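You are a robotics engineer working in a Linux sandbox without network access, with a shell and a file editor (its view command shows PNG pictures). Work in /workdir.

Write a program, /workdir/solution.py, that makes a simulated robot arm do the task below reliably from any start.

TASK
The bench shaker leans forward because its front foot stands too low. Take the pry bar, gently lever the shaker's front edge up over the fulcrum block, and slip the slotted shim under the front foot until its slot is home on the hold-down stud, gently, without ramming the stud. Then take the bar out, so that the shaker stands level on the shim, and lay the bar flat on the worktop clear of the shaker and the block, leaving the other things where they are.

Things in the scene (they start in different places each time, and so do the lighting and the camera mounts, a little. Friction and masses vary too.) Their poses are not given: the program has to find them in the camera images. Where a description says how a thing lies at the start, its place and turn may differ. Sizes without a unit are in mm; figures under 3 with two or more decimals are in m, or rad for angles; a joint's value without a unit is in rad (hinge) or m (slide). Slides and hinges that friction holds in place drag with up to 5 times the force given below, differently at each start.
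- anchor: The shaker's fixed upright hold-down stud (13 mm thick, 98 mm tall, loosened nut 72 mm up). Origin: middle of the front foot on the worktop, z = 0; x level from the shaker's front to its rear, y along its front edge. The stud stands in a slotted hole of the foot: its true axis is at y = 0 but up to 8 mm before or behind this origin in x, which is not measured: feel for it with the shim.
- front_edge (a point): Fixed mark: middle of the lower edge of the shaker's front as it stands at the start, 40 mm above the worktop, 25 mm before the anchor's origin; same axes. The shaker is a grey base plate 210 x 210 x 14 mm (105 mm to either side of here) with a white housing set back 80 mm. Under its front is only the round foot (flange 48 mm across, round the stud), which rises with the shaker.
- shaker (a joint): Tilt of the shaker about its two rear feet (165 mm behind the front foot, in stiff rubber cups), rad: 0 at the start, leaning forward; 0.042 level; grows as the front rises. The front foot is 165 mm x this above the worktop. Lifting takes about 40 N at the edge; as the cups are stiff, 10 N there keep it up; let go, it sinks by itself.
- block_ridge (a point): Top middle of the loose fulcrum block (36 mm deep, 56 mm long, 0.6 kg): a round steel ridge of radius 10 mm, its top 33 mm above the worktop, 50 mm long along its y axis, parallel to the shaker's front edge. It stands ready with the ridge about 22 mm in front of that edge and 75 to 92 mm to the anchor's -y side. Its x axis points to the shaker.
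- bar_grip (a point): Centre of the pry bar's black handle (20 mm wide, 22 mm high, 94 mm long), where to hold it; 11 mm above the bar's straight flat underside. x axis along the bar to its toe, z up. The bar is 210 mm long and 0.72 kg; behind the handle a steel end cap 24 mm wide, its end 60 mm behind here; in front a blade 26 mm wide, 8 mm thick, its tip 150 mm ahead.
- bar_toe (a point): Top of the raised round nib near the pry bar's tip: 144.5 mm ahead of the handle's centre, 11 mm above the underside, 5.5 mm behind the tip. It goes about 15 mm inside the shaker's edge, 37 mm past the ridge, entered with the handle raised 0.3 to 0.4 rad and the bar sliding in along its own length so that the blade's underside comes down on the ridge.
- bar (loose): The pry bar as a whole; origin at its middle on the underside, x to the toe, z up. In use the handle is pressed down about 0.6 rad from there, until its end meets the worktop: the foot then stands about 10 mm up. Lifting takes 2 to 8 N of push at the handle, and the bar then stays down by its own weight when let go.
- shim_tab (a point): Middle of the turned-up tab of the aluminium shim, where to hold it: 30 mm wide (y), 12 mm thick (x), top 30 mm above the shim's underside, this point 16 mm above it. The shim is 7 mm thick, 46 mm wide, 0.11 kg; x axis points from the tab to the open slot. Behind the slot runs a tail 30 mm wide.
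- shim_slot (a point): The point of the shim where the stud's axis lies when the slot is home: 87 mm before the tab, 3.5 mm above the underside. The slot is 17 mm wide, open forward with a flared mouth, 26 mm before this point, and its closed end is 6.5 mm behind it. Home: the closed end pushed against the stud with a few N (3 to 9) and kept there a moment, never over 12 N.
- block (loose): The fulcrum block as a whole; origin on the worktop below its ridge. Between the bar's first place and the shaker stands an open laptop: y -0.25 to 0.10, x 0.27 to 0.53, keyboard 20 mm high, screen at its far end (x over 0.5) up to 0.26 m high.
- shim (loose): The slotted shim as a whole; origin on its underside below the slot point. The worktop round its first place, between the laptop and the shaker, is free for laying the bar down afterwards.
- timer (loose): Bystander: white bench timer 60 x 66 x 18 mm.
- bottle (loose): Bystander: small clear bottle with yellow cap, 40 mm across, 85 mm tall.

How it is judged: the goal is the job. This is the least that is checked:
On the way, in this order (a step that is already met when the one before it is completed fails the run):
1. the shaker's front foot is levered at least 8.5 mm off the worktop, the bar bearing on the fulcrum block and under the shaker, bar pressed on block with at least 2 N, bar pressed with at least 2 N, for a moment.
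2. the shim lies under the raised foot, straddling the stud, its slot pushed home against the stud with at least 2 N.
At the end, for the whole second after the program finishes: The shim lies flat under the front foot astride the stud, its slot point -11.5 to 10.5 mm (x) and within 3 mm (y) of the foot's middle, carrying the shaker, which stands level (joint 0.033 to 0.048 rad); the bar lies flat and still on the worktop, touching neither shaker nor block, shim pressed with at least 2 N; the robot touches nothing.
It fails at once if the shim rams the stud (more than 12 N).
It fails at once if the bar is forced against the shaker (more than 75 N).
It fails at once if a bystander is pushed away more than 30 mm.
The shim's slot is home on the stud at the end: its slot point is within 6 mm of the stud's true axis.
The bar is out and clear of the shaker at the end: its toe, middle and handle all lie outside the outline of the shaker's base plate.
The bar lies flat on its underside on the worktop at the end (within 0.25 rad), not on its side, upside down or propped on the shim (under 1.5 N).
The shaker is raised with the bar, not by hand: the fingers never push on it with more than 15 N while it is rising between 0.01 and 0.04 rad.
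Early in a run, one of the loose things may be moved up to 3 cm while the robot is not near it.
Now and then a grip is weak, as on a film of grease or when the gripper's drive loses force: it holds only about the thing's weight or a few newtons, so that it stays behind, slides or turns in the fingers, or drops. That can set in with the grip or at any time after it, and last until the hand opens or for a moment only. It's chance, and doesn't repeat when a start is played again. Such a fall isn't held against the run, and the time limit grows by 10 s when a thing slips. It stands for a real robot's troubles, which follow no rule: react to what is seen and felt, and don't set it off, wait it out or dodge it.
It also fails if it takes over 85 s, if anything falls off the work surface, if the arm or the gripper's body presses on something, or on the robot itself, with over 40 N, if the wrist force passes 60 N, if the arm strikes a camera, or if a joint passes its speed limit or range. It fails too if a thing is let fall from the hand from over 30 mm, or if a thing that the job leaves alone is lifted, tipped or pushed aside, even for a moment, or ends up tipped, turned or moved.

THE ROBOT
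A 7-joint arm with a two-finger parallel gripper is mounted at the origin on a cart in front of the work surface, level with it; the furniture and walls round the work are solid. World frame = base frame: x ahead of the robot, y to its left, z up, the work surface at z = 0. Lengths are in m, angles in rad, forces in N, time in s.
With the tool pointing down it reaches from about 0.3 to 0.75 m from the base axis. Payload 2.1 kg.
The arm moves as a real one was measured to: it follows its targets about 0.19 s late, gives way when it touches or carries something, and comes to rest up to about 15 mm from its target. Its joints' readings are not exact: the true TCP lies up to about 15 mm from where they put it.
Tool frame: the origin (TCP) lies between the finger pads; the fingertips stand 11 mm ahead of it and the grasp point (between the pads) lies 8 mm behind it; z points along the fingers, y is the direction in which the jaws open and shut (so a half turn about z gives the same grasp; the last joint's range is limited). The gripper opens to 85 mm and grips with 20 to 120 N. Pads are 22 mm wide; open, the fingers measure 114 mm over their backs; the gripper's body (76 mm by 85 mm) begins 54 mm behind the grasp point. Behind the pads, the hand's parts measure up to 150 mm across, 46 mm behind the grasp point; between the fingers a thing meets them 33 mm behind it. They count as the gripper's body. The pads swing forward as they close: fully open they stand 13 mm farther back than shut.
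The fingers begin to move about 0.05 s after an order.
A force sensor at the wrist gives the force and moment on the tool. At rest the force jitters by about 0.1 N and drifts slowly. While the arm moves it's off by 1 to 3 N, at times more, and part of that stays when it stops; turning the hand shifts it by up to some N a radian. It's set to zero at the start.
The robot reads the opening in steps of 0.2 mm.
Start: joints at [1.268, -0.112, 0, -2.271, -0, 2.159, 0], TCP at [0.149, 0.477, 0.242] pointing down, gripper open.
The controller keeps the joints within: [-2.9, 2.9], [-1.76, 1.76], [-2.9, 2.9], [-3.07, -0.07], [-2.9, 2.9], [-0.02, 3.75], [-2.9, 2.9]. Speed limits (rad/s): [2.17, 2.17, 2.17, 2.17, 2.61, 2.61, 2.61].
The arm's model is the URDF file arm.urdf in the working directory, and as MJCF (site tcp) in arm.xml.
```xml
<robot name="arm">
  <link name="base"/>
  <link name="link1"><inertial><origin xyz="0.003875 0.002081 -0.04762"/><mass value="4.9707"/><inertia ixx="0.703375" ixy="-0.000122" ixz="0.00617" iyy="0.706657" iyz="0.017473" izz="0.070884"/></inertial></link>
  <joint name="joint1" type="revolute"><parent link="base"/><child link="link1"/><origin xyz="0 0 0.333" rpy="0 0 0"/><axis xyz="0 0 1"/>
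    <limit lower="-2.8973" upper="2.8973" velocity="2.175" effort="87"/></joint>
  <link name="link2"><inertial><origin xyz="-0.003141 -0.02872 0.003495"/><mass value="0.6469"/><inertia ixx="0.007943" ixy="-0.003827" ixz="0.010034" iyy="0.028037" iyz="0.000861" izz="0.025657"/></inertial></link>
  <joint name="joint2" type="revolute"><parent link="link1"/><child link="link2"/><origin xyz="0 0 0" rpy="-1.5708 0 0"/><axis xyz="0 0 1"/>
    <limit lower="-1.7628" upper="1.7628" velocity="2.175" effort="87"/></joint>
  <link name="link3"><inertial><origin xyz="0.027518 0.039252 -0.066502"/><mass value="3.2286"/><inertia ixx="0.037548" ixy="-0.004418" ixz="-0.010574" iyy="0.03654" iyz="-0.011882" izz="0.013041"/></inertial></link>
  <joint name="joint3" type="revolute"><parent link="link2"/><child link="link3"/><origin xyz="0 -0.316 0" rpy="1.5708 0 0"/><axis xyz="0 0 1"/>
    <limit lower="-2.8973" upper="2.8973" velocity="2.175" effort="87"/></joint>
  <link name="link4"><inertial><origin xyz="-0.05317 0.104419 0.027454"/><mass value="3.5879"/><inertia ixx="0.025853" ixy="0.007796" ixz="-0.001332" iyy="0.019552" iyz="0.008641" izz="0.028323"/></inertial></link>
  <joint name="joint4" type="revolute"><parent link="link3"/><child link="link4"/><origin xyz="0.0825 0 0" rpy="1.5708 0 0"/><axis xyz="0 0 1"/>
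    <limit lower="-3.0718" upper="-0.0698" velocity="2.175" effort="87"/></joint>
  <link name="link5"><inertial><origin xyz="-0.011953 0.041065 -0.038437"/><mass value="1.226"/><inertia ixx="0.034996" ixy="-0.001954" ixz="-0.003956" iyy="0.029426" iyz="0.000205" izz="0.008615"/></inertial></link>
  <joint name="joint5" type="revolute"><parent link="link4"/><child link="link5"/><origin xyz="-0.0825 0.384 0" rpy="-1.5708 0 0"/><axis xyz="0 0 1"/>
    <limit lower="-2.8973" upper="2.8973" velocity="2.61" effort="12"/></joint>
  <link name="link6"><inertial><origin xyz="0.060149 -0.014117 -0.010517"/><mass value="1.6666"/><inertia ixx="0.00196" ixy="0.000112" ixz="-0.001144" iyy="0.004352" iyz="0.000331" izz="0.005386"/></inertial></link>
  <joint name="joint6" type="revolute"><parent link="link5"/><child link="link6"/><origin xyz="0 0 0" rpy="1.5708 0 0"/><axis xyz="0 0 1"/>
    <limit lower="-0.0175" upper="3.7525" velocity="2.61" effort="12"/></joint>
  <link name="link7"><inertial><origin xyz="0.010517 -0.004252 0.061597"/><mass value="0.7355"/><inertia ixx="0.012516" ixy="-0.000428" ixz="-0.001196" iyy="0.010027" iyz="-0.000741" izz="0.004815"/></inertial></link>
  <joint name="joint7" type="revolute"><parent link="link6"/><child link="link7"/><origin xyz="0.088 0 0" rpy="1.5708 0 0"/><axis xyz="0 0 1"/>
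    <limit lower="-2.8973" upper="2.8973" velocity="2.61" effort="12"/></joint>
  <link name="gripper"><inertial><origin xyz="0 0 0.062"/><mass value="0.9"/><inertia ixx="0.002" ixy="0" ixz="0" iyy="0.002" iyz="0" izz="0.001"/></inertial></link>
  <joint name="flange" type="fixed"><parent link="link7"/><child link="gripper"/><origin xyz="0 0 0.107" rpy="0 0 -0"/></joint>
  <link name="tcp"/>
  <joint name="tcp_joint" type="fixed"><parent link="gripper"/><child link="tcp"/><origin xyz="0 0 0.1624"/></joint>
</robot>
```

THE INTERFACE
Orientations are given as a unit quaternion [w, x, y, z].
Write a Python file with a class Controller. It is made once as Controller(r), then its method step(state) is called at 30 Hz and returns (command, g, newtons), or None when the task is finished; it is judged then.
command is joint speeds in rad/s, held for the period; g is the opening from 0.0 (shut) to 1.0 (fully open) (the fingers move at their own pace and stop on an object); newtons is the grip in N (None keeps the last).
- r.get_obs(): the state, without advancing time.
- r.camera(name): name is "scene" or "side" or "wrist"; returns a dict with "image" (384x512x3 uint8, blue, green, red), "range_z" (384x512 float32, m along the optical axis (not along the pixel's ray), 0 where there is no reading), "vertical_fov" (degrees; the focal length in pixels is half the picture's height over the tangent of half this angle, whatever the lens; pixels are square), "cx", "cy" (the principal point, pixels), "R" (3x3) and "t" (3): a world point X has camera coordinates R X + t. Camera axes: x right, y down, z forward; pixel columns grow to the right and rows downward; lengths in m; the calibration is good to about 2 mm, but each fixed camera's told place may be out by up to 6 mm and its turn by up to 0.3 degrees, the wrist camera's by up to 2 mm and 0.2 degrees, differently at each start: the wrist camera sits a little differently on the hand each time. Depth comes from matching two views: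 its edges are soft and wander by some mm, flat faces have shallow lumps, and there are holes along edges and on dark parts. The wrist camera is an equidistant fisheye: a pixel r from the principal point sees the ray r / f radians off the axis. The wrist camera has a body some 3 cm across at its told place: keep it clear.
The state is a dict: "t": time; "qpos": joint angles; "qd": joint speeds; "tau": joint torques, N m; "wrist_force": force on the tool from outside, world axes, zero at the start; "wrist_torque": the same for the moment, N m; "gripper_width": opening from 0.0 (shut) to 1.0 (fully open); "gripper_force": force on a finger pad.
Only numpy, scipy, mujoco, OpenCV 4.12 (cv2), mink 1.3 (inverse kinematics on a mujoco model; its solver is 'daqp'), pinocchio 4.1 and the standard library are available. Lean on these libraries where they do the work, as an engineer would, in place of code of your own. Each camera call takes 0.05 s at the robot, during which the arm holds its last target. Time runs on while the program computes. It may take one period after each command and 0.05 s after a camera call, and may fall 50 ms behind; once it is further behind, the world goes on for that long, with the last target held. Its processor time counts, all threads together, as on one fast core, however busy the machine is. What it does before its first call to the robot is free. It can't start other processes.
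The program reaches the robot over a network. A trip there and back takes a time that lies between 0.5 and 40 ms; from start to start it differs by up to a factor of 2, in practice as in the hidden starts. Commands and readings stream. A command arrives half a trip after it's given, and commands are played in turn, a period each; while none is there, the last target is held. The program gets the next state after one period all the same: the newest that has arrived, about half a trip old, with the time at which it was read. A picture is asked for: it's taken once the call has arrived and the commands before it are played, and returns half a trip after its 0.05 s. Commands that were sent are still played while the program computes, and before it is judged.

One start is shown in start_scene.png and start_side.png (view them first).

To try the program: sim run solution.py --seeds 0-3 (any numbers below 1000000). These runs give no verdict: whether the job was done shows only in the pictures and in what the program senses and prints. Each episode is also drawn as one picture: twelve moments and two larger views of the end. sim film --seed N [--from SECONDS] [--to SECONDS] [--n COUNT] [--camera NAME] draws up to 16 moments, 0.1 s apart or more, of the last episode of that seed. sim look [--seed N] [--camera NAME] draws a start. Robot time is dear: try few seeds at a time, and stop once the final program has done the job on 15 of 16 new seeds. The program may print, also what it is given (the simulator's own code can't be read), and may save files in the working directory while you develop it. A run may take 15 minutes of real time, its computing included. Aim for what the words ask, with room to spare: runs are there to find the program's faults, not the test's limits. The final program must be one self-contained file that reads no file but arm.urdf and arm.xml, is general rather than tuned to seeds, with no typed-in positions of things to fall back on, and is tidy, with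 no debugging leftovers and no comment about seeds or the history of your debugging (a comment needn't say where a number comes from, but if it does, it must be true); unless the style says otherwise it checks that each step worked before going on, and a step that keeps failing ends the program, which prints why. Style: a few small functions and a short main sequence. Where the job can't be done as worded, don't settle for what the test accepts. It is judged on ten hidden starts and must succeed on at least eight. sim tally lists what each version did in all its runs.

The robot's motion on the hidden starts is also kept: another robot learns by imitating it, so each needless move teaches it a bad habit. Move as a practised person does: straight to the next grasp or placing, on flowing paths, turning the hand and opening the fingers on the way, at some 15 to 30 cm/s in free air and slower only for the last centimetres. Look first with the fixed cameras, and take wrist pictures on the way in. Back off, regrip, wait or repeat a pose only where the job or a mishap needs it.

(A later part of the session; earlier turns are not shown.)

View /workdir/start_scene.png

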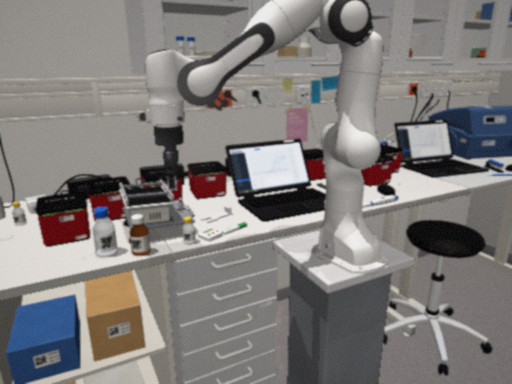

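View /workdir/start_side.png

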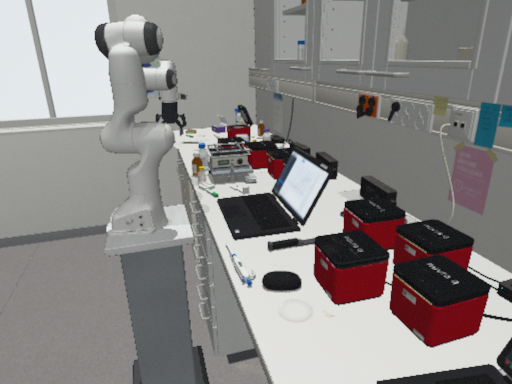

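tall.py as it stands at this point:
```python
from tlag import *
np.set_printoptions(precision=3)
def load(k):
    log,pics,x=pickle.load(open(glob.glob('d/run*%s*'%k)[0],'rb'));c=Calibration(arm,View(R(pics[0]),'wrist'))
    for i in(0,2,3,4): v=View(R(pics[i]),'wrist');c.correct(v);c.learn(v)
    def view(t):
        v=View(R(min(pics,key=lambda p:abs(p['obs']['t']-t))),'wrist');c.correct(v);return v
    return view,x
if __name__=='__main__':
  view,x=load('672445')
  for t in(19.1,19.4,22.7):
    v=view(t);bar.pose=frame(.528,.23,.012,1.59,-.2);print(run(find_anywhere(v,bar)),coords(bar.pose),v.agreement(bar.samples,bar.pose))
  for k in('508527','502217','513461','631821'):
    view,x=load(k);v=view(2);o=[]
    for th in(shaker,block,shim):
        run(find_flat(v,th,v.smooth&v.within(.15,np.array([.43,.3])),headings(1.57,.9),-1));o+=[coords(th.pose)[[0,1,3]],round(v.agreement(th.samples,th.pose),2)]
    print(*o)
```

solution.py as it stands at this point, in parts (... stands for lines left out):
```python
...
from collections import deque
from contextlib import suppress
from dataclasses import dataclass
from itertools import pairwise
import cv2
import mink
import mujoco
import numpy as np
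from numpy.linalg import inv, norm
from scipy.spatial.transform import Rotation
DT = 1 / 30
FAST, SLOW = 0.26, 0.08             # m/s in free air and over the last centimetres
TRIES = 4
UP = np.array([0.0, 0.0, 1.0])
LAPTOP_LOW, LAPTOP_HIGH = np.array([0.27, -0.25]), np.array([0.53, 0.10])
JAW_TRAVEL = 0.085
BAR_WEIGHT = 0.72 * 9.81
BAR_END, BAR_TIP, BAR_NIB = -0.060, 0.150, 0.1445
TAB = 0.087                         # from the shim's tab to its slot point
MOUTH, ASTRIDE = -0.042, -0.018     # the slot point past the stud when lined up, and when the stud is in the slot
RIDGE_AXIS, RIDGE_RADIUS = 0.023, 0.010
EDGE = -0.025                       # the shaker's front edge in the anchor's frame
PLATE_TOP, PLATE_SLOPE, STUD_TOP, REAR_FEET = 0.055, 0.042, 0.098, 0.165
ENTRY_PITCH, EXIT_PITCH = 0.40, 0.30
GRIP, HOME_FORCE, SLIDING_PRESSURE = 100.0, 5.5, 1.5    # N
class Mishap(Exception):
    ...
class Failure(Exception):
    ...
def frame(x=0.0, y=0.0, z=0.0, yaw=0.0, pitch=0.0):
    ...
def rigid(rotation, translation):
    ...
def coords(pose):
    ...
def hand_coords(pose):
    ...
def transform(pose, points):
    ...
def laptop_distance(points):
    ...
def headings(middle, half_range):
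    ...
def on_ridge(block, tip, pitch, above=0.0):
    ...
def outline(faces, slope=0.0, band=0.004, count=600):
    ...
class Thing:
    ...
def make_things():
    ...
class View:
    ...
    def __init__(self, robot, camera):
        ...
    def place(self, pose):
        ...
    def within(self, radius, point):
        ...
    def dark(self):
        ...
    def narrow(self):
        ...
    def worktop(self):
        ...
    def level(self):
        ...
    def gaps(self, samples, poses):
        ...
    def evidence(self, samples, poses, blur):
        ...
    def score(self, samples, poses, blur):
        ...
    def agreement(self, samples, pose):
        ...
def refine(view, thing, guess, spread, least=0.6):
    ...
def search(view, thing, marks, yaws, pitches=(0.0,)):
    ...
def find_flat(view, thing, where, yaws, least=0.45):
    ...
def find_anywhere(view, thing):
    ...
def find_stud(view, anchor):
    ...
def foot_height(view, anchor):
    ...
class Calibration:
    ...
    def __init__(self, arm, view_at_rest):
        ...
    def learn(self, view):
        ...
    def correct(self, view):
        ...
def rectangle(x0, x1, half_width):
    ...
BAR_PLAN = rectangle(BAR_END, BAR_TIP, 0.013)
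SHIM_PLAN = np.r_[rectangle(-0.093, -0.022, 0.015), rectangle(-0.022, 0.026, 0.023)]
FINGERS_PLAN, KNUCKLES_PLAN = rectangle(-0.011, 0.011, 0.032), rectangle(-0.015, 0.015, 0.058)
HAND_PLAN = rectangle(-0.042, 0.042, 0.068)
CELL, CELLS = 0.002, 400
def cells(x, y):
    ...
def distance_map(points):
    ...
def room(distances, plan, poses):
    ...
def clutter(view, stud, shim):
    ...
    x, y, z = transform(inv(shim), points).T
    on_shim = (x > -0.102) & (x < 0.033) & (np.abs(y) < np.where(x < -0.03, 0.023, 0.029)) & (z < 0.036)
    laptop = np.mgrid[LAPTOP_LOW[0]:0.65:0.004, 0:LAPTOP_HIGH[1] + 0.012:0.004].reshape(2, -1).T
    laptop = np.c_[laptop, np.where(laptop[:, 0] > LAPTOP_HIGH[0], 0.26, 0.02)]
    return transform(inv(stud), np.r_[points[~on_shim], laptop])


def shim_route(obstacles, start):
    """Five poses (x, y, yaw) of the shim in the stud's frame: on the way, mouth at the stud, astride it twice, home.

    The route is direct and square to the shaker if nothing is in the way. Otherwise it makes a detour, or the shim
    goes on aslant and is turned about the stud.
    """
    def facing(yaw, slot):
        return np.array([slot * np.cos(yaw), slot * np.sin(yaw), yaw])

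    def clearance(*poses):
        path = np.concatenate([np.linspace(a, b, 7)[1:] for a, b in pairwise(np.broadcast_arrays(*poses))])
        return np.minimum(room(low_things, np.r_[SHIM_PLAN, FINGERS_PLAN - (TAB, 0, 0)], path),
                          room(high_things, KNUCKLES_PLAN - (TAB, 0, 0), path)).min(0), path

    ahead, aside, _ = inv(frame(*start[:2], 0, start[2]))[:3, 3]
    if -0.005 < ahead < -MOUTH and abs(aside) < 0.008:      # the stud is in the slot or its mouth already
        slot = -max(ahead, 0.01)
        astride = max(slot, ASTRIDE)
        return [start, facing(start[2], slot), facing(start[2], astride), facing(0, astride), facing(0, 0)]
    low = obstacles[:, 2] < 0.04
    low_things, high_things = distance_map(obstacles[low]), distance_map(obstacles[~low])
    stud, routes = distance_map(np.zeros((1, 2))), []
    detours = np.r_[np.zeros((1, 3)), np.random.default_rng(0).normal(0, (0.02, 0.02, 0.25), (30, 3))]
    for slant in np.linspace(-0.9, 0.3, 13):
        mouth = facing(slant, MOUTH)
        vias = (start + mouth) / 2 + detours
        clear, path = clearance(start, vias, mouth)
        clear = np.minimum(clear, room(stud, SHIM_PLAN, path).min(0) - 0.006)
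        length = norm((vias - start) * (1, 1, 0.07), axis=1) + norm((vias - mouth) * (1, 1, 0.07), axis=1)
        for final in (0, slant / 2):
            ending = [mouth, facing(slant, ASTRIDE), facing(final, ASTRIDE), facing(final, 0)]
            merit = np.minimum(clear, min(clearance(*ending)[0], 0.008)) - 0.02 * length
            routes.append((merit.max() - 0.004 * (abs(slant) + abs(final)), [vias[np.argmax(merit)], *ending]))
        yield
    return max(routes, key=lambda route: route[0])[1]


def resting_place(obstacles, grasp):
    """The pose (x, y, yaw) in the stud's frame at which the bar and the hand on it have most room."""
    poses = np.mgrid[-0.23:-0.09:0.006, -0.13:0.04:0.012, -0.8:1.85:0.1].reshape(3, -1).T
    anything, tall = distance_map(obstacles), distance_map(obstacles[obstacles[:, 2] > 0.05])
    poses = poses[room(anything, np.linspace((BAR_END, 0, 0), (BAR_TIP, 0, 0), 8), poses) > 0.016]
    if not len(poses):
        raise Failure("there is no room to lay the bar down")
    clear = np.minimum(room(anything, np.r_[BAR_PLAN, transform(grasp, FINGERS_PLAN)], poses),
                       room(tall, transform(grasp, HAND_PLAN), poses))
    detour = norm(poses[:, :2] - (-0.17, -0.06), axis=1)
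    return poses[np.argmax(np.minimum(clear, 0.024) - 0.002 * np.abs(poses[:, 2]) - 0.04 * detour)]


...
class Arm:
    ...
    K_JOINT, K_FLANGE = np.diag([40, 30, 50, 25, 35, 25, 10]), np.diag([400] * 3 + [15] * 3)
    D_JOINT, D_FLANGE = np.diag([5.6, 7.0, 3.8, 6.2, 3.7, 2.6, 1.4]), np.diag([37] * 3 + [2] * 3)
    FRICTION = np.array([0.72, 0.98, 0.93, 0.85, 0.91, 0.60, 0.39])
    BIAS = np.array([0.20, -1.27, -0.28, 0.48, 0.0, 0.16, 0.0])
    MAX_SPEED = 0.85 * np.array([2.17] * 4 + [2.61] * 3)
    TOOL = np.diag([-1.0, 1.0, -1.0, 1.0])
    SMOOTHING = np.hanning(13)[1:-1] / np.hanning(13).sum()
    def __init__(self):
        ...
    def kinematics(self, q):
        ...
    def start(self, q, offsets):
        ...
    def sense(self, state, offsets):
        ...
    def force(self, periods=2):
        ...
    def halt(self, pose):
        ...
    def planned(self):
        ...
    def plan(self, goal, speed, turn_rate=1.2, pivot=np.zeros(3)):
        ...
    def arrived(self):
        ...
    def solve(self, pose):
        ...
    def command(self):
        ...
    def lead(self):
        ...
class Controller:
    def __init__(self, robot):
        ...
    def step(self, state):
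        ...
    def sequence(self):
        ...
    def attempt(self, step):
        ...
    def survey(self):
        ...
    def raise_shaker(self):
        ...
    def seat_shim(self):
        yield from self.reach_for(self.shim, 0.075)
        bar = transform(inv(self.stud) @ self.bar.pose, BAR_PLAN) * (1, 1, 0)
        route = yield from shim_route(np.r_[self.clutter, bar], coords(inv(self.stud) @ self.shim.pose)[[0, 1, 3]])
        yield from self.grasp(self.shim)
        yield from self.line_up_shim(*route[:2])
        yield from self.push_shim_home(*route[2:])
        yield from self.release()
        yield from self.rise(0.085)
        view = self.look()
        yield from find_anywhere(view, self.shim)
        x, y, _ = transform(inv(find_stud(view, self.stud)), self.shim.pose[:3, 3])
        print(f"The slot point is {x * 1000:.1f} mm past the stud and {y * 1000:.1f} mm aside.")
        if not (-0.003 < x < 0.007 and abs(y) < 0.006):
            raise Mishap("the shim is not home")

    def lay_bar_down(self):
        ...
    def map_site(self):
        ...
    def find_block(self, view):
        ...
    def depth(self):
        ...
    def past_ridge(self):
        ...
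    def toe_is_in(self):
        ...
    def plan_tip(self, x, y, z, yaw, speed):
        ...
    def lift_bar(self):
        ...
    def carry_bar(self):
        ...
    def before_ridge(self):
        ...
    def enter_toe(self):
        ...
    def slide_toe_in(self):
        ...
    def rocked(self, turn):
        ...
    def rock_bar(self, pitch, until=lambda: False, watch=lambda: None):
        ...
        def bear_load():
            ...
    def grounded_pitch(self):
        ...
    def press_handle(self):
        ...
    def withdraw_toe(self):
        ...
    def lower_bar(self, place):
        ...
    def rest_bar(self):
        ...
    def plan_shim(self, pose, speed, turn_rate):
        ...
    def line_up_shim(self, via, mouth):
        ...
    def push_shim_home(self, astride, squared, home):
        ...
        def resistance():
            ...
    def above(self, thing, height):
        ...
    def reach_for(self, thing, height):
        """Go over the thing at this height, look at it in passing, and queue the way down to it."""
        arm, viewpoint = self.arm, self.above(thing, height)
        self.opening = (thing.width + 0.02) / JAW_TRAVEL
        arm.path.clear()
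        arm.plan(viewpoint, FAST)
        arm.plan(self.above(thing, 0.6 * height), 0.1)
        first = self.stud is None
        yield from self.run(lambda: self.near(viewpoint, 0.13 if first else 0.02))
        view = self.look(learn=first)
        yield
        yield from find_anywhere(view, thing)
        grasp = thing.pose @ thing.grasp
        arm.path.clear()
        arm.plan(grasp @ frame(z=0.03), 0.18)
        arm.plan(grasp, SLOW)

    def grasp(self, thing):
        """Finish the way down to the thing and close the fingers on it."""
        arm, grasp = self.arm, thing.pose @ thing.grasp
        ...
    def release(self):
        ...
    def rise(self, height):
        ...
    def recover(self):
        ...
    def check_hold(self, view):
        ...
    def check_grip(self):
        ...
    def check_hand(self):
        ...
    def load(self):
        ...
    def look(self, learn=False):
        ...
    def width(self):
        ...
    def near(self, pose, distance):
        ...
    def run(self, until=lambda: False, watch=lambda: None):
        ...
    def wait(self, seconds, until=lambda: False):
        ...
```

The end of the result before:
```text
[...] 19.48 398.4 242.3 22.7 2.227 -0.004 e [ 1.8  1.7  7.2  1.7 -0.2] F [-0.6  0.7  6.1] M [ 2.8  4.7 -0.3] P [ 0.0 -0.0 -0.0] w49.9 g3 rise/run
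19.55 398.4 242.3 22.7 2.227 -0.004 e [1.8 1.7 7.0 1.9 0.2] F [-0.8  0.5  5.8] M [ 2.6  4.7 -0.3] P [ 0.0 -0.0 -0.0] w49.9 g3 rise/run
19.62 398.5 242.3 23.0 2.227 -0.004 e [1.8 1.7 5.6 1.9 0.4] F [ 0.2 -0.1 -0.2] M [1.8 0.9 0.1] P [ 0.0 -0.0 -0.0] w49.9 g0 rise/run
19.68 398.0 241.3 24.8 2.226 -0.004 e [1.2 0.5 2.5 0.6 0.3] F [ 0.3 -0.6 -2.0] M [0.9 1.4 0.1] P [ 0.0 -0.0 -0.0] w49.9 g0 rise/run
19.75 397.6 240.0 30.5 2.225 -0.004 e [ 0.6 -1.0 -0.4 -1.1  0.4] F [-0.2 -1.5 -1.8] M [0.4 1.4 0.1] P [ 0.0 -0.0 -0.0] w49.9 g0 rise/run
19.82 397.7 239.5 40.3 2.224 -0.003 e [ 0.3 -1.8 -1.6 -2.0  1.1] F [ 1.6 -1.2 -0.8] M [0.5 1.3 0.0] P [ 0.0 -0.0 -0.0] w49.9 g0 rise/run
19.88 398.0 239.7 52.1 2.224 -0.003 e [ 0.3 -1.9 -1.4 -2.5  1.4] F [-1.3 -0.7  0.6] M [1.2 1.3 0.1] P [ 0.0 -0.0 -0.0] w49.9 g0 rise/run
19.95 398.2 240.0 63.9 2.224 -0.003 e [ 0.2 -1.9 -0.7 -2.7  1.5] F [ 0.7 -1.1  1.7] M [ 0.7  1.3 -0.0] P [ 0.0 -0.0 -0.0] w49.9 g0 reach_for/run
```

```bash
cd /workdir && cat > t5.py <<'E'
from tall import *
np.set_printoptions(precision=1)
for f in sorted(glob.glob('d/run_*'))[2:]:
    log,pics,x=pickle.load(open(f,'rb'));c=x['clutter']
    if c is None: continue
    k=(c[:,0]>-.2)&(c[:,0]<-.06)&(c[:,1]>-.03)&(c[:,1]<.12)&(np.abs(c[:,2]-.02)>1e-6)
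    if k.sum()>60:
        print(f[-10:-4],k.sum(),c[k].min(0)*1000,c[k].max(0)*1000,np.percentile(c[k,2],[50,90,98])*1000)
view,x=load('604647');S=x['stud']
for t in(17.2,18.1):
    v=view(t);p=transform(inv(S),v.points[v.smooth]);k=(p[:,0]>-.18)&(p[:,0]<-.108)&(p[:,1]>0)&(p[:,1]<.1)&(p[:,2]>.008)&(p[:,2]<.04);print(p[k].min(0)*1000,p[k].max(0)*1000,np.percentile(p[k,2],[50,90,98])*1000)
E
python t5.py
```

```text
Traceback (most recent call last):
  File "/workdir/t5.py", line 4, in <module>
    log,pics,x=pickle.load(open(f,'rb'));c=x['clutter']
                                           ~^^^^^^^^^^^
KeyError: 'clutter'
```

```bash
cd /workdir && sed -i "s/c=x\['clutter'\]/c=x.get('clutter')/" t5.py && python t5.py
```

```text
219947 217 [-199.9  -13.6    5.4] [-149.0  119.8   20.1] [16.2 17.4 19.0]
223200 268 [-192.2   -0.5    6.9] [-124.0  119.7   19.5] [16.2 17.5 18.4]
225008 215 [-199.4   -1.9    5.9] [-145.3  119.8   19.8] [16.3 17.5 19.0]
230937 198 [-199.9   31.6    5.1] [-153.5   92.8   19.9] [16.2 17.4 18.6]
501925 198 [-199.7   31.6    5.1] [-153.4   92.7   19.9] [16.2 17.4 18.6]
508527 263 [-189.1    3.2    6.2] [-123.3   61.1   20.5] [16.2 17.3 18.9]
192993 94 [-198.5   88.4    6.8] [-60.2 119.8  18.3] [15.7 16.9 17.4]
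604647 275 [-179.2   21.3    6.3] [-111.7   79.5   20.4] [16.1 17.5 19.0]
[-176.4   18.9    8.7] [-113.8   80.5   18.9] [15.6 16.9 18.2]
[-176.1   23.0    8.3] [-111.6   81.0   18.5] [15.6 16.6 17.7]
```

```bash
cd /workdir && cp solution.py sol_v19.py && python - <<'E'
s=open('solution.py').read()
def rep(a,b):
    global s
    assert s.count(a)==1,a
    s=s.replace(a,b)
i,j=s.index('def shim_route('),s.index('def resting_place(')
s=s[:i]+'''def tab_grasp(obstacles, start):
    """The hand's pose on the shim: at the tab's middle, or at its top if the fingers have to pass over something."""
    direct = np.linspace(start, (MOUTH, 0, 0), 8)
    free = room(distance_map(obstacles[obstacles[:, 2] < 0.021]), FINGERS_PLAN - (TAB, 0, 0), direct).min()
    return frame(x=-TAB, z=0.016 if free > 0.018 else 0.031)


def shim_route(obstacles, start, grasp):
    """Five poses (x, y, yaw) of the shim in the stud's frame: on the way, mouth at the stud, astride it twice, home.

    The route is direct and square to the shaker if nothing is in the way. Otherwise it makes a detour, or the shim
    goes on aslant and is turned about the stud.
    """
    def facing(yaw, slot):
        return np.array([slot * np.cos(yaw), slot * np.sin(yaw), yaw])

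    def crowding(parts, *poses):
        """How badly the parts come short of 8 mm of room on the way through the poses."""
        path = np.concatenate([np.linspace(a, b, 9)[1:] for a, b in pairwise(np.broadcast_arrays(*poses))])
        return sum((np.maximum(1 - room(*part, path) / 0.008, 0) ** 3).sum(0) for part in parts)

    ahead, aside, _ = inv(frame(*start[:2], 0, start[2]))[:3, 3]
    if -0.005 < ahead < -MOUTH and abs(aside) < 0.008:      # the stud is in the slot or its mouth already
        slot = -max(ahead, 0.01)
        astride = max(slot, ASTRIDE)
        return [start, facing(start[2], slot), facing(start[2], astride), facing(0, astride), facing(0, 0)]
    z = obstacles[:, 2]
    parts = [(distance_map(obstacles[z < 0.04]), SHIM_PLAN),
             (distance_map(obstacles[z > grasp[2, 3] - 0.010]), transform(grasp, FINGERS_PLAN)),
             (distance_map(obstacles[z > 0.04]), transform(grasp, KNUCKLES_PLAN))]
    stud = distance_map(np.zeros((1, 2))) - 0.0065, SHIM_PLAN
    detours, routes = np.random.default_rng(0).normal(0, (0.02, 0.02, 0.3), (60, 3)), []
    detours[0] = 0
    for slant in np.linspace(-0.9, 0.3, 13):
        mouth = facing(slant, MOUTH)
        via = (start + mouth) / 2
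        for spread in (1, 0.4):
            vias = via + spread * detours
            length = norm((vias - start) * (1, 1, 0.07), axis=1) + norm((vias - mouth) * (1, 1, 0.07), axis=1)
            cost = crowding(parts + [stud], start, vias, mouth) + length
            via = vias[np.argmin(cost)]
        for final in (0, slant / 2):
            ending = [mouth, facing(slant, ASTRIDE), facing(final, ASTRIDE), facing(final, 0)]
            routes.append((cost.min() + crowding(parts, *ending) + 0.2 * (abs(slant) + abs(final)), [via, *ending]))
        yield
    return min(routes, key=lambda route: route[0])[1]


'''+s[j:]
rep('''        yield from self.reach_for(self.shim, 0.075)
        bar = transform(inv(self.stud) @ self.bar.pose, BAR_PLAN) * (1, 1, 0)
        route = yield from shim_route(np.r_[self.clutter, bar], coords(inv(self.stud) @ self.shim.pose)[[0, 1, 3]])
''','''        yield from self.reach_for(self.shim, 0.075)
        start = coords(inv(self.stud) @ self.shim.pose)[[0, 1, 3]]
        self.shim.grasp = tab_grasp(self.clutter, start)
        self.plan_descent(self.shim)
        bar = transform(inv(self.stud) @ self.bar.pose, BAR_PLAN) * (1, 1, 0) + 0.03 * UP
        route = yield from shim_route(np.r_[self.clutter, bar], start, self.shim.grasp)
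''')
rep('''        yield from find_anywhere(view, thing)
        grasp = thing.pose @ thing.grasp
        arm.path.clear()
        arm.plan(grasp @ frame(z=0.03), 0.18)
        arm.plan(grasp, SLOW)
''','''        yield from find_anywhere(view, thing)
        self.plan_descent(thing)

    def plan_descent(self, thing):
        grasp = thing.pose @ thing.grasp
        self.arm.path.clear()
        self.arm.plan(grasp @ frame(z=0.03), 0.18)
        self.arm.plan(grasp, SLOW)
''')
open('solution.py','w').write(s)
E
cat > t6.py <<'E'
from tall import *
import time
np.set_printoptions(precision=3)
def res(g):
    T=[]
    try:
        while 1: t=time.process_time();next(g);T.append(time.process_time()-t)
    except StopIteration as e: return e.value,max(T+[0])
def ev(o,st):
    g=tab_grasp(o,st);r,T=res(shim_route(o,st,g));z=o[:,2]
    P=np.concatenate([np.linspace(a,b,40) for a,b in pairwise([st]+r)]);SP=np.r_[rectangle(-.093,-.022,.015),rectangle(-.022,.026,.023)]
    a=room(distance_map(o[z<.04]),SP,P);b=room(distance_map(o[z>g[2,3]-.01]),transform(g,FINGERS_PLAN),P);c=room(distance_map(o[z>.04]),transform(g,KNUCKLES_PLAN),P)
    s=room(distance_map(np.zeros((1,2))),SP,P[:80])-.0065
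    return g[2,3],r,np.array([a[0],a.min(),b.min(),c.min(),s.min()])*1000,T
rng=np.random.default_rng(0)
for f in sorted(glob.glob('d/run_*'))[2:]:
    log,pics,x=pickle.load(open(f,'rb'));o=x.get('clutter')
    if o is None: continue
    l=[l for l in log if 'seat_shim' in l['ph'] or 'line_up' in l['ph']]
    l=[l for l in log if 'line_up' in l['ph']]
    st=coords(inv(x['stud'])@l[0]['hand']@inv(l[0]['hold']))[[0,1,3]] if l else np.array([-.0228,.0955,.6465])
    h,r,c,T=ev(o,st);print(f[-10:-4],st,h,r[0],'slant %.1f %.2f'%(r[1][2],r[-1][2]),c.round(0),'%.3f'%T)
    if f[-10:-4] in('219947','223200','225008','508527','604647'):
        if f[-10:-4]=='604647': st=np.array([-.0092,.116,.657])
        for a in np.arange(0,6.28,.785):
            s2=st+(.025*np.cos(a),.025*np.sin(a),0);h,r,c,T=ev(o,s2)
            if c[0]>0: print('      ',s2,h,r[0],'slant %.1f %.2f'%(r[1][2],r[-1][2]),c.round(0))
E
python t6.py
```

```text
219947 [-0.033  0.109  0.655] 0.031 [-0.037  0.073  0.439] slant -0.0 0.00 [34.000 14.000 24.000 29.000  6.000] 0.012
       [-0.008  0.109  0.655] 0.031 [-0.040  0.043  0.233] slant -0.0 0.00 [14.000 14.000 22.000  4.000  6.000]
       [-0.015  0.126  0.655] 0.031 [-0.037  0.059  0.242] slant -0.0 0.00 [ 8.000  8.000 24.000 10.000  6.000]
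       [-0.033  0.134  0.655] 0.031 [-0.036  0.101  0.461] slant -0.0 0.00 [20.000 14.000 24.000 28.000  7.000]
       [-0.051  0.126  0.655] 0.031 [-0.046  0.063  0.327] slant -0.0 0.00 [25.000 12.000 24.000 45.000 10.000]
       [-0.058  0.109  0.655] 0.031 [-0.050  0.054  0.327] slant -0.0 0.00 [25.000  9.000 24.000 45.000 11.000]
       [-0.051  0.091  0.655] 0.031 [-0.046  0.046  0.327] slant -0.0 0.00 [22.000 12.000 24.000 45.000 10.000]
       [-0.033  0.084  0.655] 0.031 [-0.042  0.055  0.390] slant -0.0 0.00 [38.000 14.000 24.000 28.000  8.000]
       [-0.015  0.091  0.655] 0.031 [-0.042  0.034  0.257] slant -0.0 0.00 [32.000 14.000 24.000 10.000  8.000]
223200 [0.023 0.118 0.326] 0.031 [-0.013  0.061 -0.321] slant -0.6 0.00 [30.000 11.000 11.000  2.000  8.000] 0.011
       [0.048 0.118 0.326] 0.031 [-0.051  0.065 -0.603] slant -0.6 0.00 [ 9.000  3.000  0.000  0.000 11.000]
       [0.041 0.136 0.326] 0.031 [-0.031  0.073 -0.406] slant -0.6 0.00 [ 8.000  8.000  0.000  0.000 11.000]
       [0.023 0.143 0.326] 0.031 [-0.015  0.063 -0.311] slant -0.6 0.00 [19.000 11.000 12.000  0.000  9.000]
       [0.006 0.136 0.326] 0.031 [-0.015  0.080 -0.137] slant -0.6 0.00 [18.000 11.000 28.000 12.000 11.000]
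       [-0.002  0.118  0.326] 0.031 [-0.050  0.051  0.890] slant 0.2 0.00 [33.000 10.000 22.000 20.000  6.000]
       [0.006 0.100 0.326] 0.031 [-0.046  0.024  0.648] slant 0.2 0.00 [45.000  9.000 22.000 16.000  6.000]
       [0.023 0.093 0.326] 0.031 [-0.015  0.061 -0.171] slant -0.6 0.00 [44.000 11.000 11.000  2.000  8.000]
       [0.041 0.100 0.326] 0.031 [-0.027  0.051 -0.263] slant -0.6 0.00 [28.000  9.000  0.000  0.000 11.000]
225008 [-0.020  0.101  0.559] 0.031 [-0.040  0.030  0.105] slant -0.0 0.00 [30.000 10.000 28.000 34.000  8.000] 0.011
       [0.005 0.101 0.559] 0.031 [-0.043  0.034  0.131] slant -0.0 0.00 [22.000 10.000 25.000  8.000 10.000]
       [-0.003  0.119  0.559] 0.031 [-0.038  0.057  0.274] slant -0.0 0.00 [ 6.000  6.000 28.000 14.000  6.000]
       [-0.020  0.126  0.559] 0.031 [-0.035  0.077  0.342] slant -0.0 0.00 [13.000 10.000 28.000 33.000  6.000]
       [-0.038  0.119  0.559] 0.031 [-0.040  0.060  0.280] slant -0.0 0.00 [31.000 10.000 28.000 50.000  8.000]
       [-0.045  0.101  0.559] 0.031 [-0.044  0.051  0.280] slant -0.0 0.00 [22.000 10.000 28.000 52.000  8.000]
       [-0.038  0.084  0.559] 0.031 [-0.040  0.042  0.280] slant -0.0 0.00 [26.000 10.000 28.000 52.000  6.000]
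       [-0.021  0.076  0.559] 0.031 [-0.042  0.036  0.307] slant -0.0 0.00 [43.000  8.000 28.000 34.000  8.000]
       [-0.003  0.084  0.559] 0.031 [-0.042  0.037  0.256] slant -0.0 0.00 [41.000 10.000 28.000 16.000  8.000]
230937 [-0.037  0.112  0.467] 0.031 [-0.038  0.091  0.368] slant -0.0 0.00 [29.000 18.000 25.000 39.000  8.000] 0.011
501925 [-0.038  0.113  0.463] 0.031 [-0.038  0.091  0.365] slant -0.0 0.00 [28.000 18.000 24.000 39.000  8.000] 0.011
502217 [-0.143  0.068  0.400] 0.016 [-0.092  0.034  0.200] slant -0.0 0.00 [40.000 28.000 30.000 53.000 11.000] 0.012
508527 [0.024 0.117 0.311] 0.031 [-0.014  0.066 -0.230] slant -0.6 0.00 [32.000 13.000 12.000  2.000  9.000] 0.011
       [0.049 0.117 0.311] 0.031 [-0.032  0.069 -0.398] slant -0.6 0.00 [11.000 11.000  0.000  0.000 11.000]
       [0.042 0.135 0.311] 0.031 [-0.036  0.076 -0.468] slant -0.6 0.00 [ 8.000  4.000  0.000  0.000 11.000]
       [0.024 0.142 0.311] 0.031 [-0.005  0.083 -0.144] slant -0.6 0.00 [16.000 13.000 12.000  0.000  9.000]
       [0.006 0.135 0.311] 0.031 [-0.014  0.079 -0.144] slant -0.6 0.00 [19.000 13.000 28.000 14.000 10.000]
       [-0.001  0.117  0.311] 0.031 [-0.049  0.050  0.883] slant 0.2 0.00 [32.000 10.000 23.000 22.000  6.000]
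       [0.006 0.100 0.311] 0.031 [-0.045  0.024  0.641] slant 0.2 0.00 [46.000 10.000 23.000 17.000  6.000]
       [0.024 0.092 0.311] 0.031 [-0.014  0.060 -0.178] slant -0.6 0.00 [45.000 13.000 11.000  2.000  8.000]
       [0.042 0.100 0.311] 0.031 [-0.036  0.060 -0.398] slant -0.6 0.00 [30.000 13.000  0.000  0.000 11.000]
513461 [-0.105  0.052  0.292] 0.016 [-0.074  0.026  0.146] slant -0.0 0.00 [31.000 30.000 39.000 52.000 11.000] 0.011
620653 [-0.023  0.096  0.646] 0.016 [-0.041  0.027  0.149] slant -0.0 0.00 [10.000 10.000 26.000 16.000  8.000] 0.011
631821 [-0.088  0.048  0.106] 0.016 [-0.065  0.024  0.053] slant -0.0 0.00 [48.000 26.000 24.000 46.000 11.000] 0.012
640914 [-0.071  0.029  0.410] 0.016 [-0.057  0.015  0.205] slant -0.0 0.00 [55.000 36.000 35.000 49.000 11.000] 0.011
672445 [-0.109  0.013 -0.028] 0.016 [-0.076  0.007 -0.014] slant -0.0 0.00 [45.000 26.000 23.000 43.000 11.000] 0.012
065973 [-0.146  0.047  0.146] 0.016 [-0.094  0.024  0.073] slant -0.0 0.00 [40.000 26.000 26.000 48.000 11.000] 0.011
067187 [-0.079  0.045  0.255] 0.016 [-0.061  0.022  0.128] slant -0.0 0.00 [38.000 26.000 24.000 43.000 11.000] 0.011
077082 [-0.072  0.028  0.418] 0.016 [-0.057  0.014  0.209] slant -0.0 0.00 [57.000 40.000 39.000 49.000 11.000] 0.011
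096108 [-0.109  0.014 -0.017] 0.016 [-0.075  0.007 -0.008] slant -0.0 0.00 [46.000 24.000 24.000 43.000 11.000] 0.012
192993 [-0.140  0.034  0.238] 0.016 [-0.091  0.017  0.119] slant -0.0 0.00 [37.000 26.000 23.000 44.000 11.000] 0.011
295964 [-0.060  0.031  0.196] 0.016 [-0.051  0.015  0.098] slant -0.0 0.00 [47.000 34.000 30.000 52.000 11.000] 0.011
299348 [-0.080  0.050  0.341] 0.016 [-0.061  0.025  0.171] slant -0.0 0.00 [47.000 26.000 23.000 44.000 11.000] 0.011
300247 [-0.077  0.004  0.065] 0.016 [-0.059  0.002  0.033] slant -0.0 0.00 [40.000 34.000 36.000 54.000 11.000] 0.011
604647 [-0.023  0.096  0.646] 0.031 [-0.040  0.049  0.903] slant 0.1 0.00 [ 7.000  4.000 16.000  6.000  2.000] 0.011
       [0.016 0.116 0.657] 0.031 [-0.013  0.075 -0.326] slant -0.8 0.00 [46.000  4.000  0.000  0.000 11.000]
       [0.008 0.134 0.657] 0.031 [-0.042  0.073 -0.548] slant -0.8 0.00 [36.000  4.000  2.000  0.000 11.000]
       [-0.009  0.141  0.657] 0.031 [-0.014  0.106  0.082] slant -0.8 0.00 [20.000  4.000 12.000  2.000 11.000]
       [-0.027  0.134  0.657] 0.031 [-0.037  0.050  0.859] slant -0.0 0.00 [13.000  3.000 19.000  7.000  2.000]
       [-0.034  0.116  0.657] 0.031 [0.017 0.107 0.164] slant -0.8 0.00 [ 2.000  0.000 12.000  2.000  9.000]
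       [-0.027  0.098  0.657] 0.031 [0.008 0.091 0.233] slant -0.8 0.00 [ 6.000  4.000 12.000  2.000  9.000]
       [-0.009  0.091  0.657] 0.031 [-0.063  0.036  0.728] slant -0.0 0.00 [20.000  4.000 18.000  0.000 11.000]
       [0.008 0.098 0.657] 0.031 [-0.051  0.027  0.547] slant -0.0 0.00 [39.000  8.000  2.000  0.000 10.000]
```

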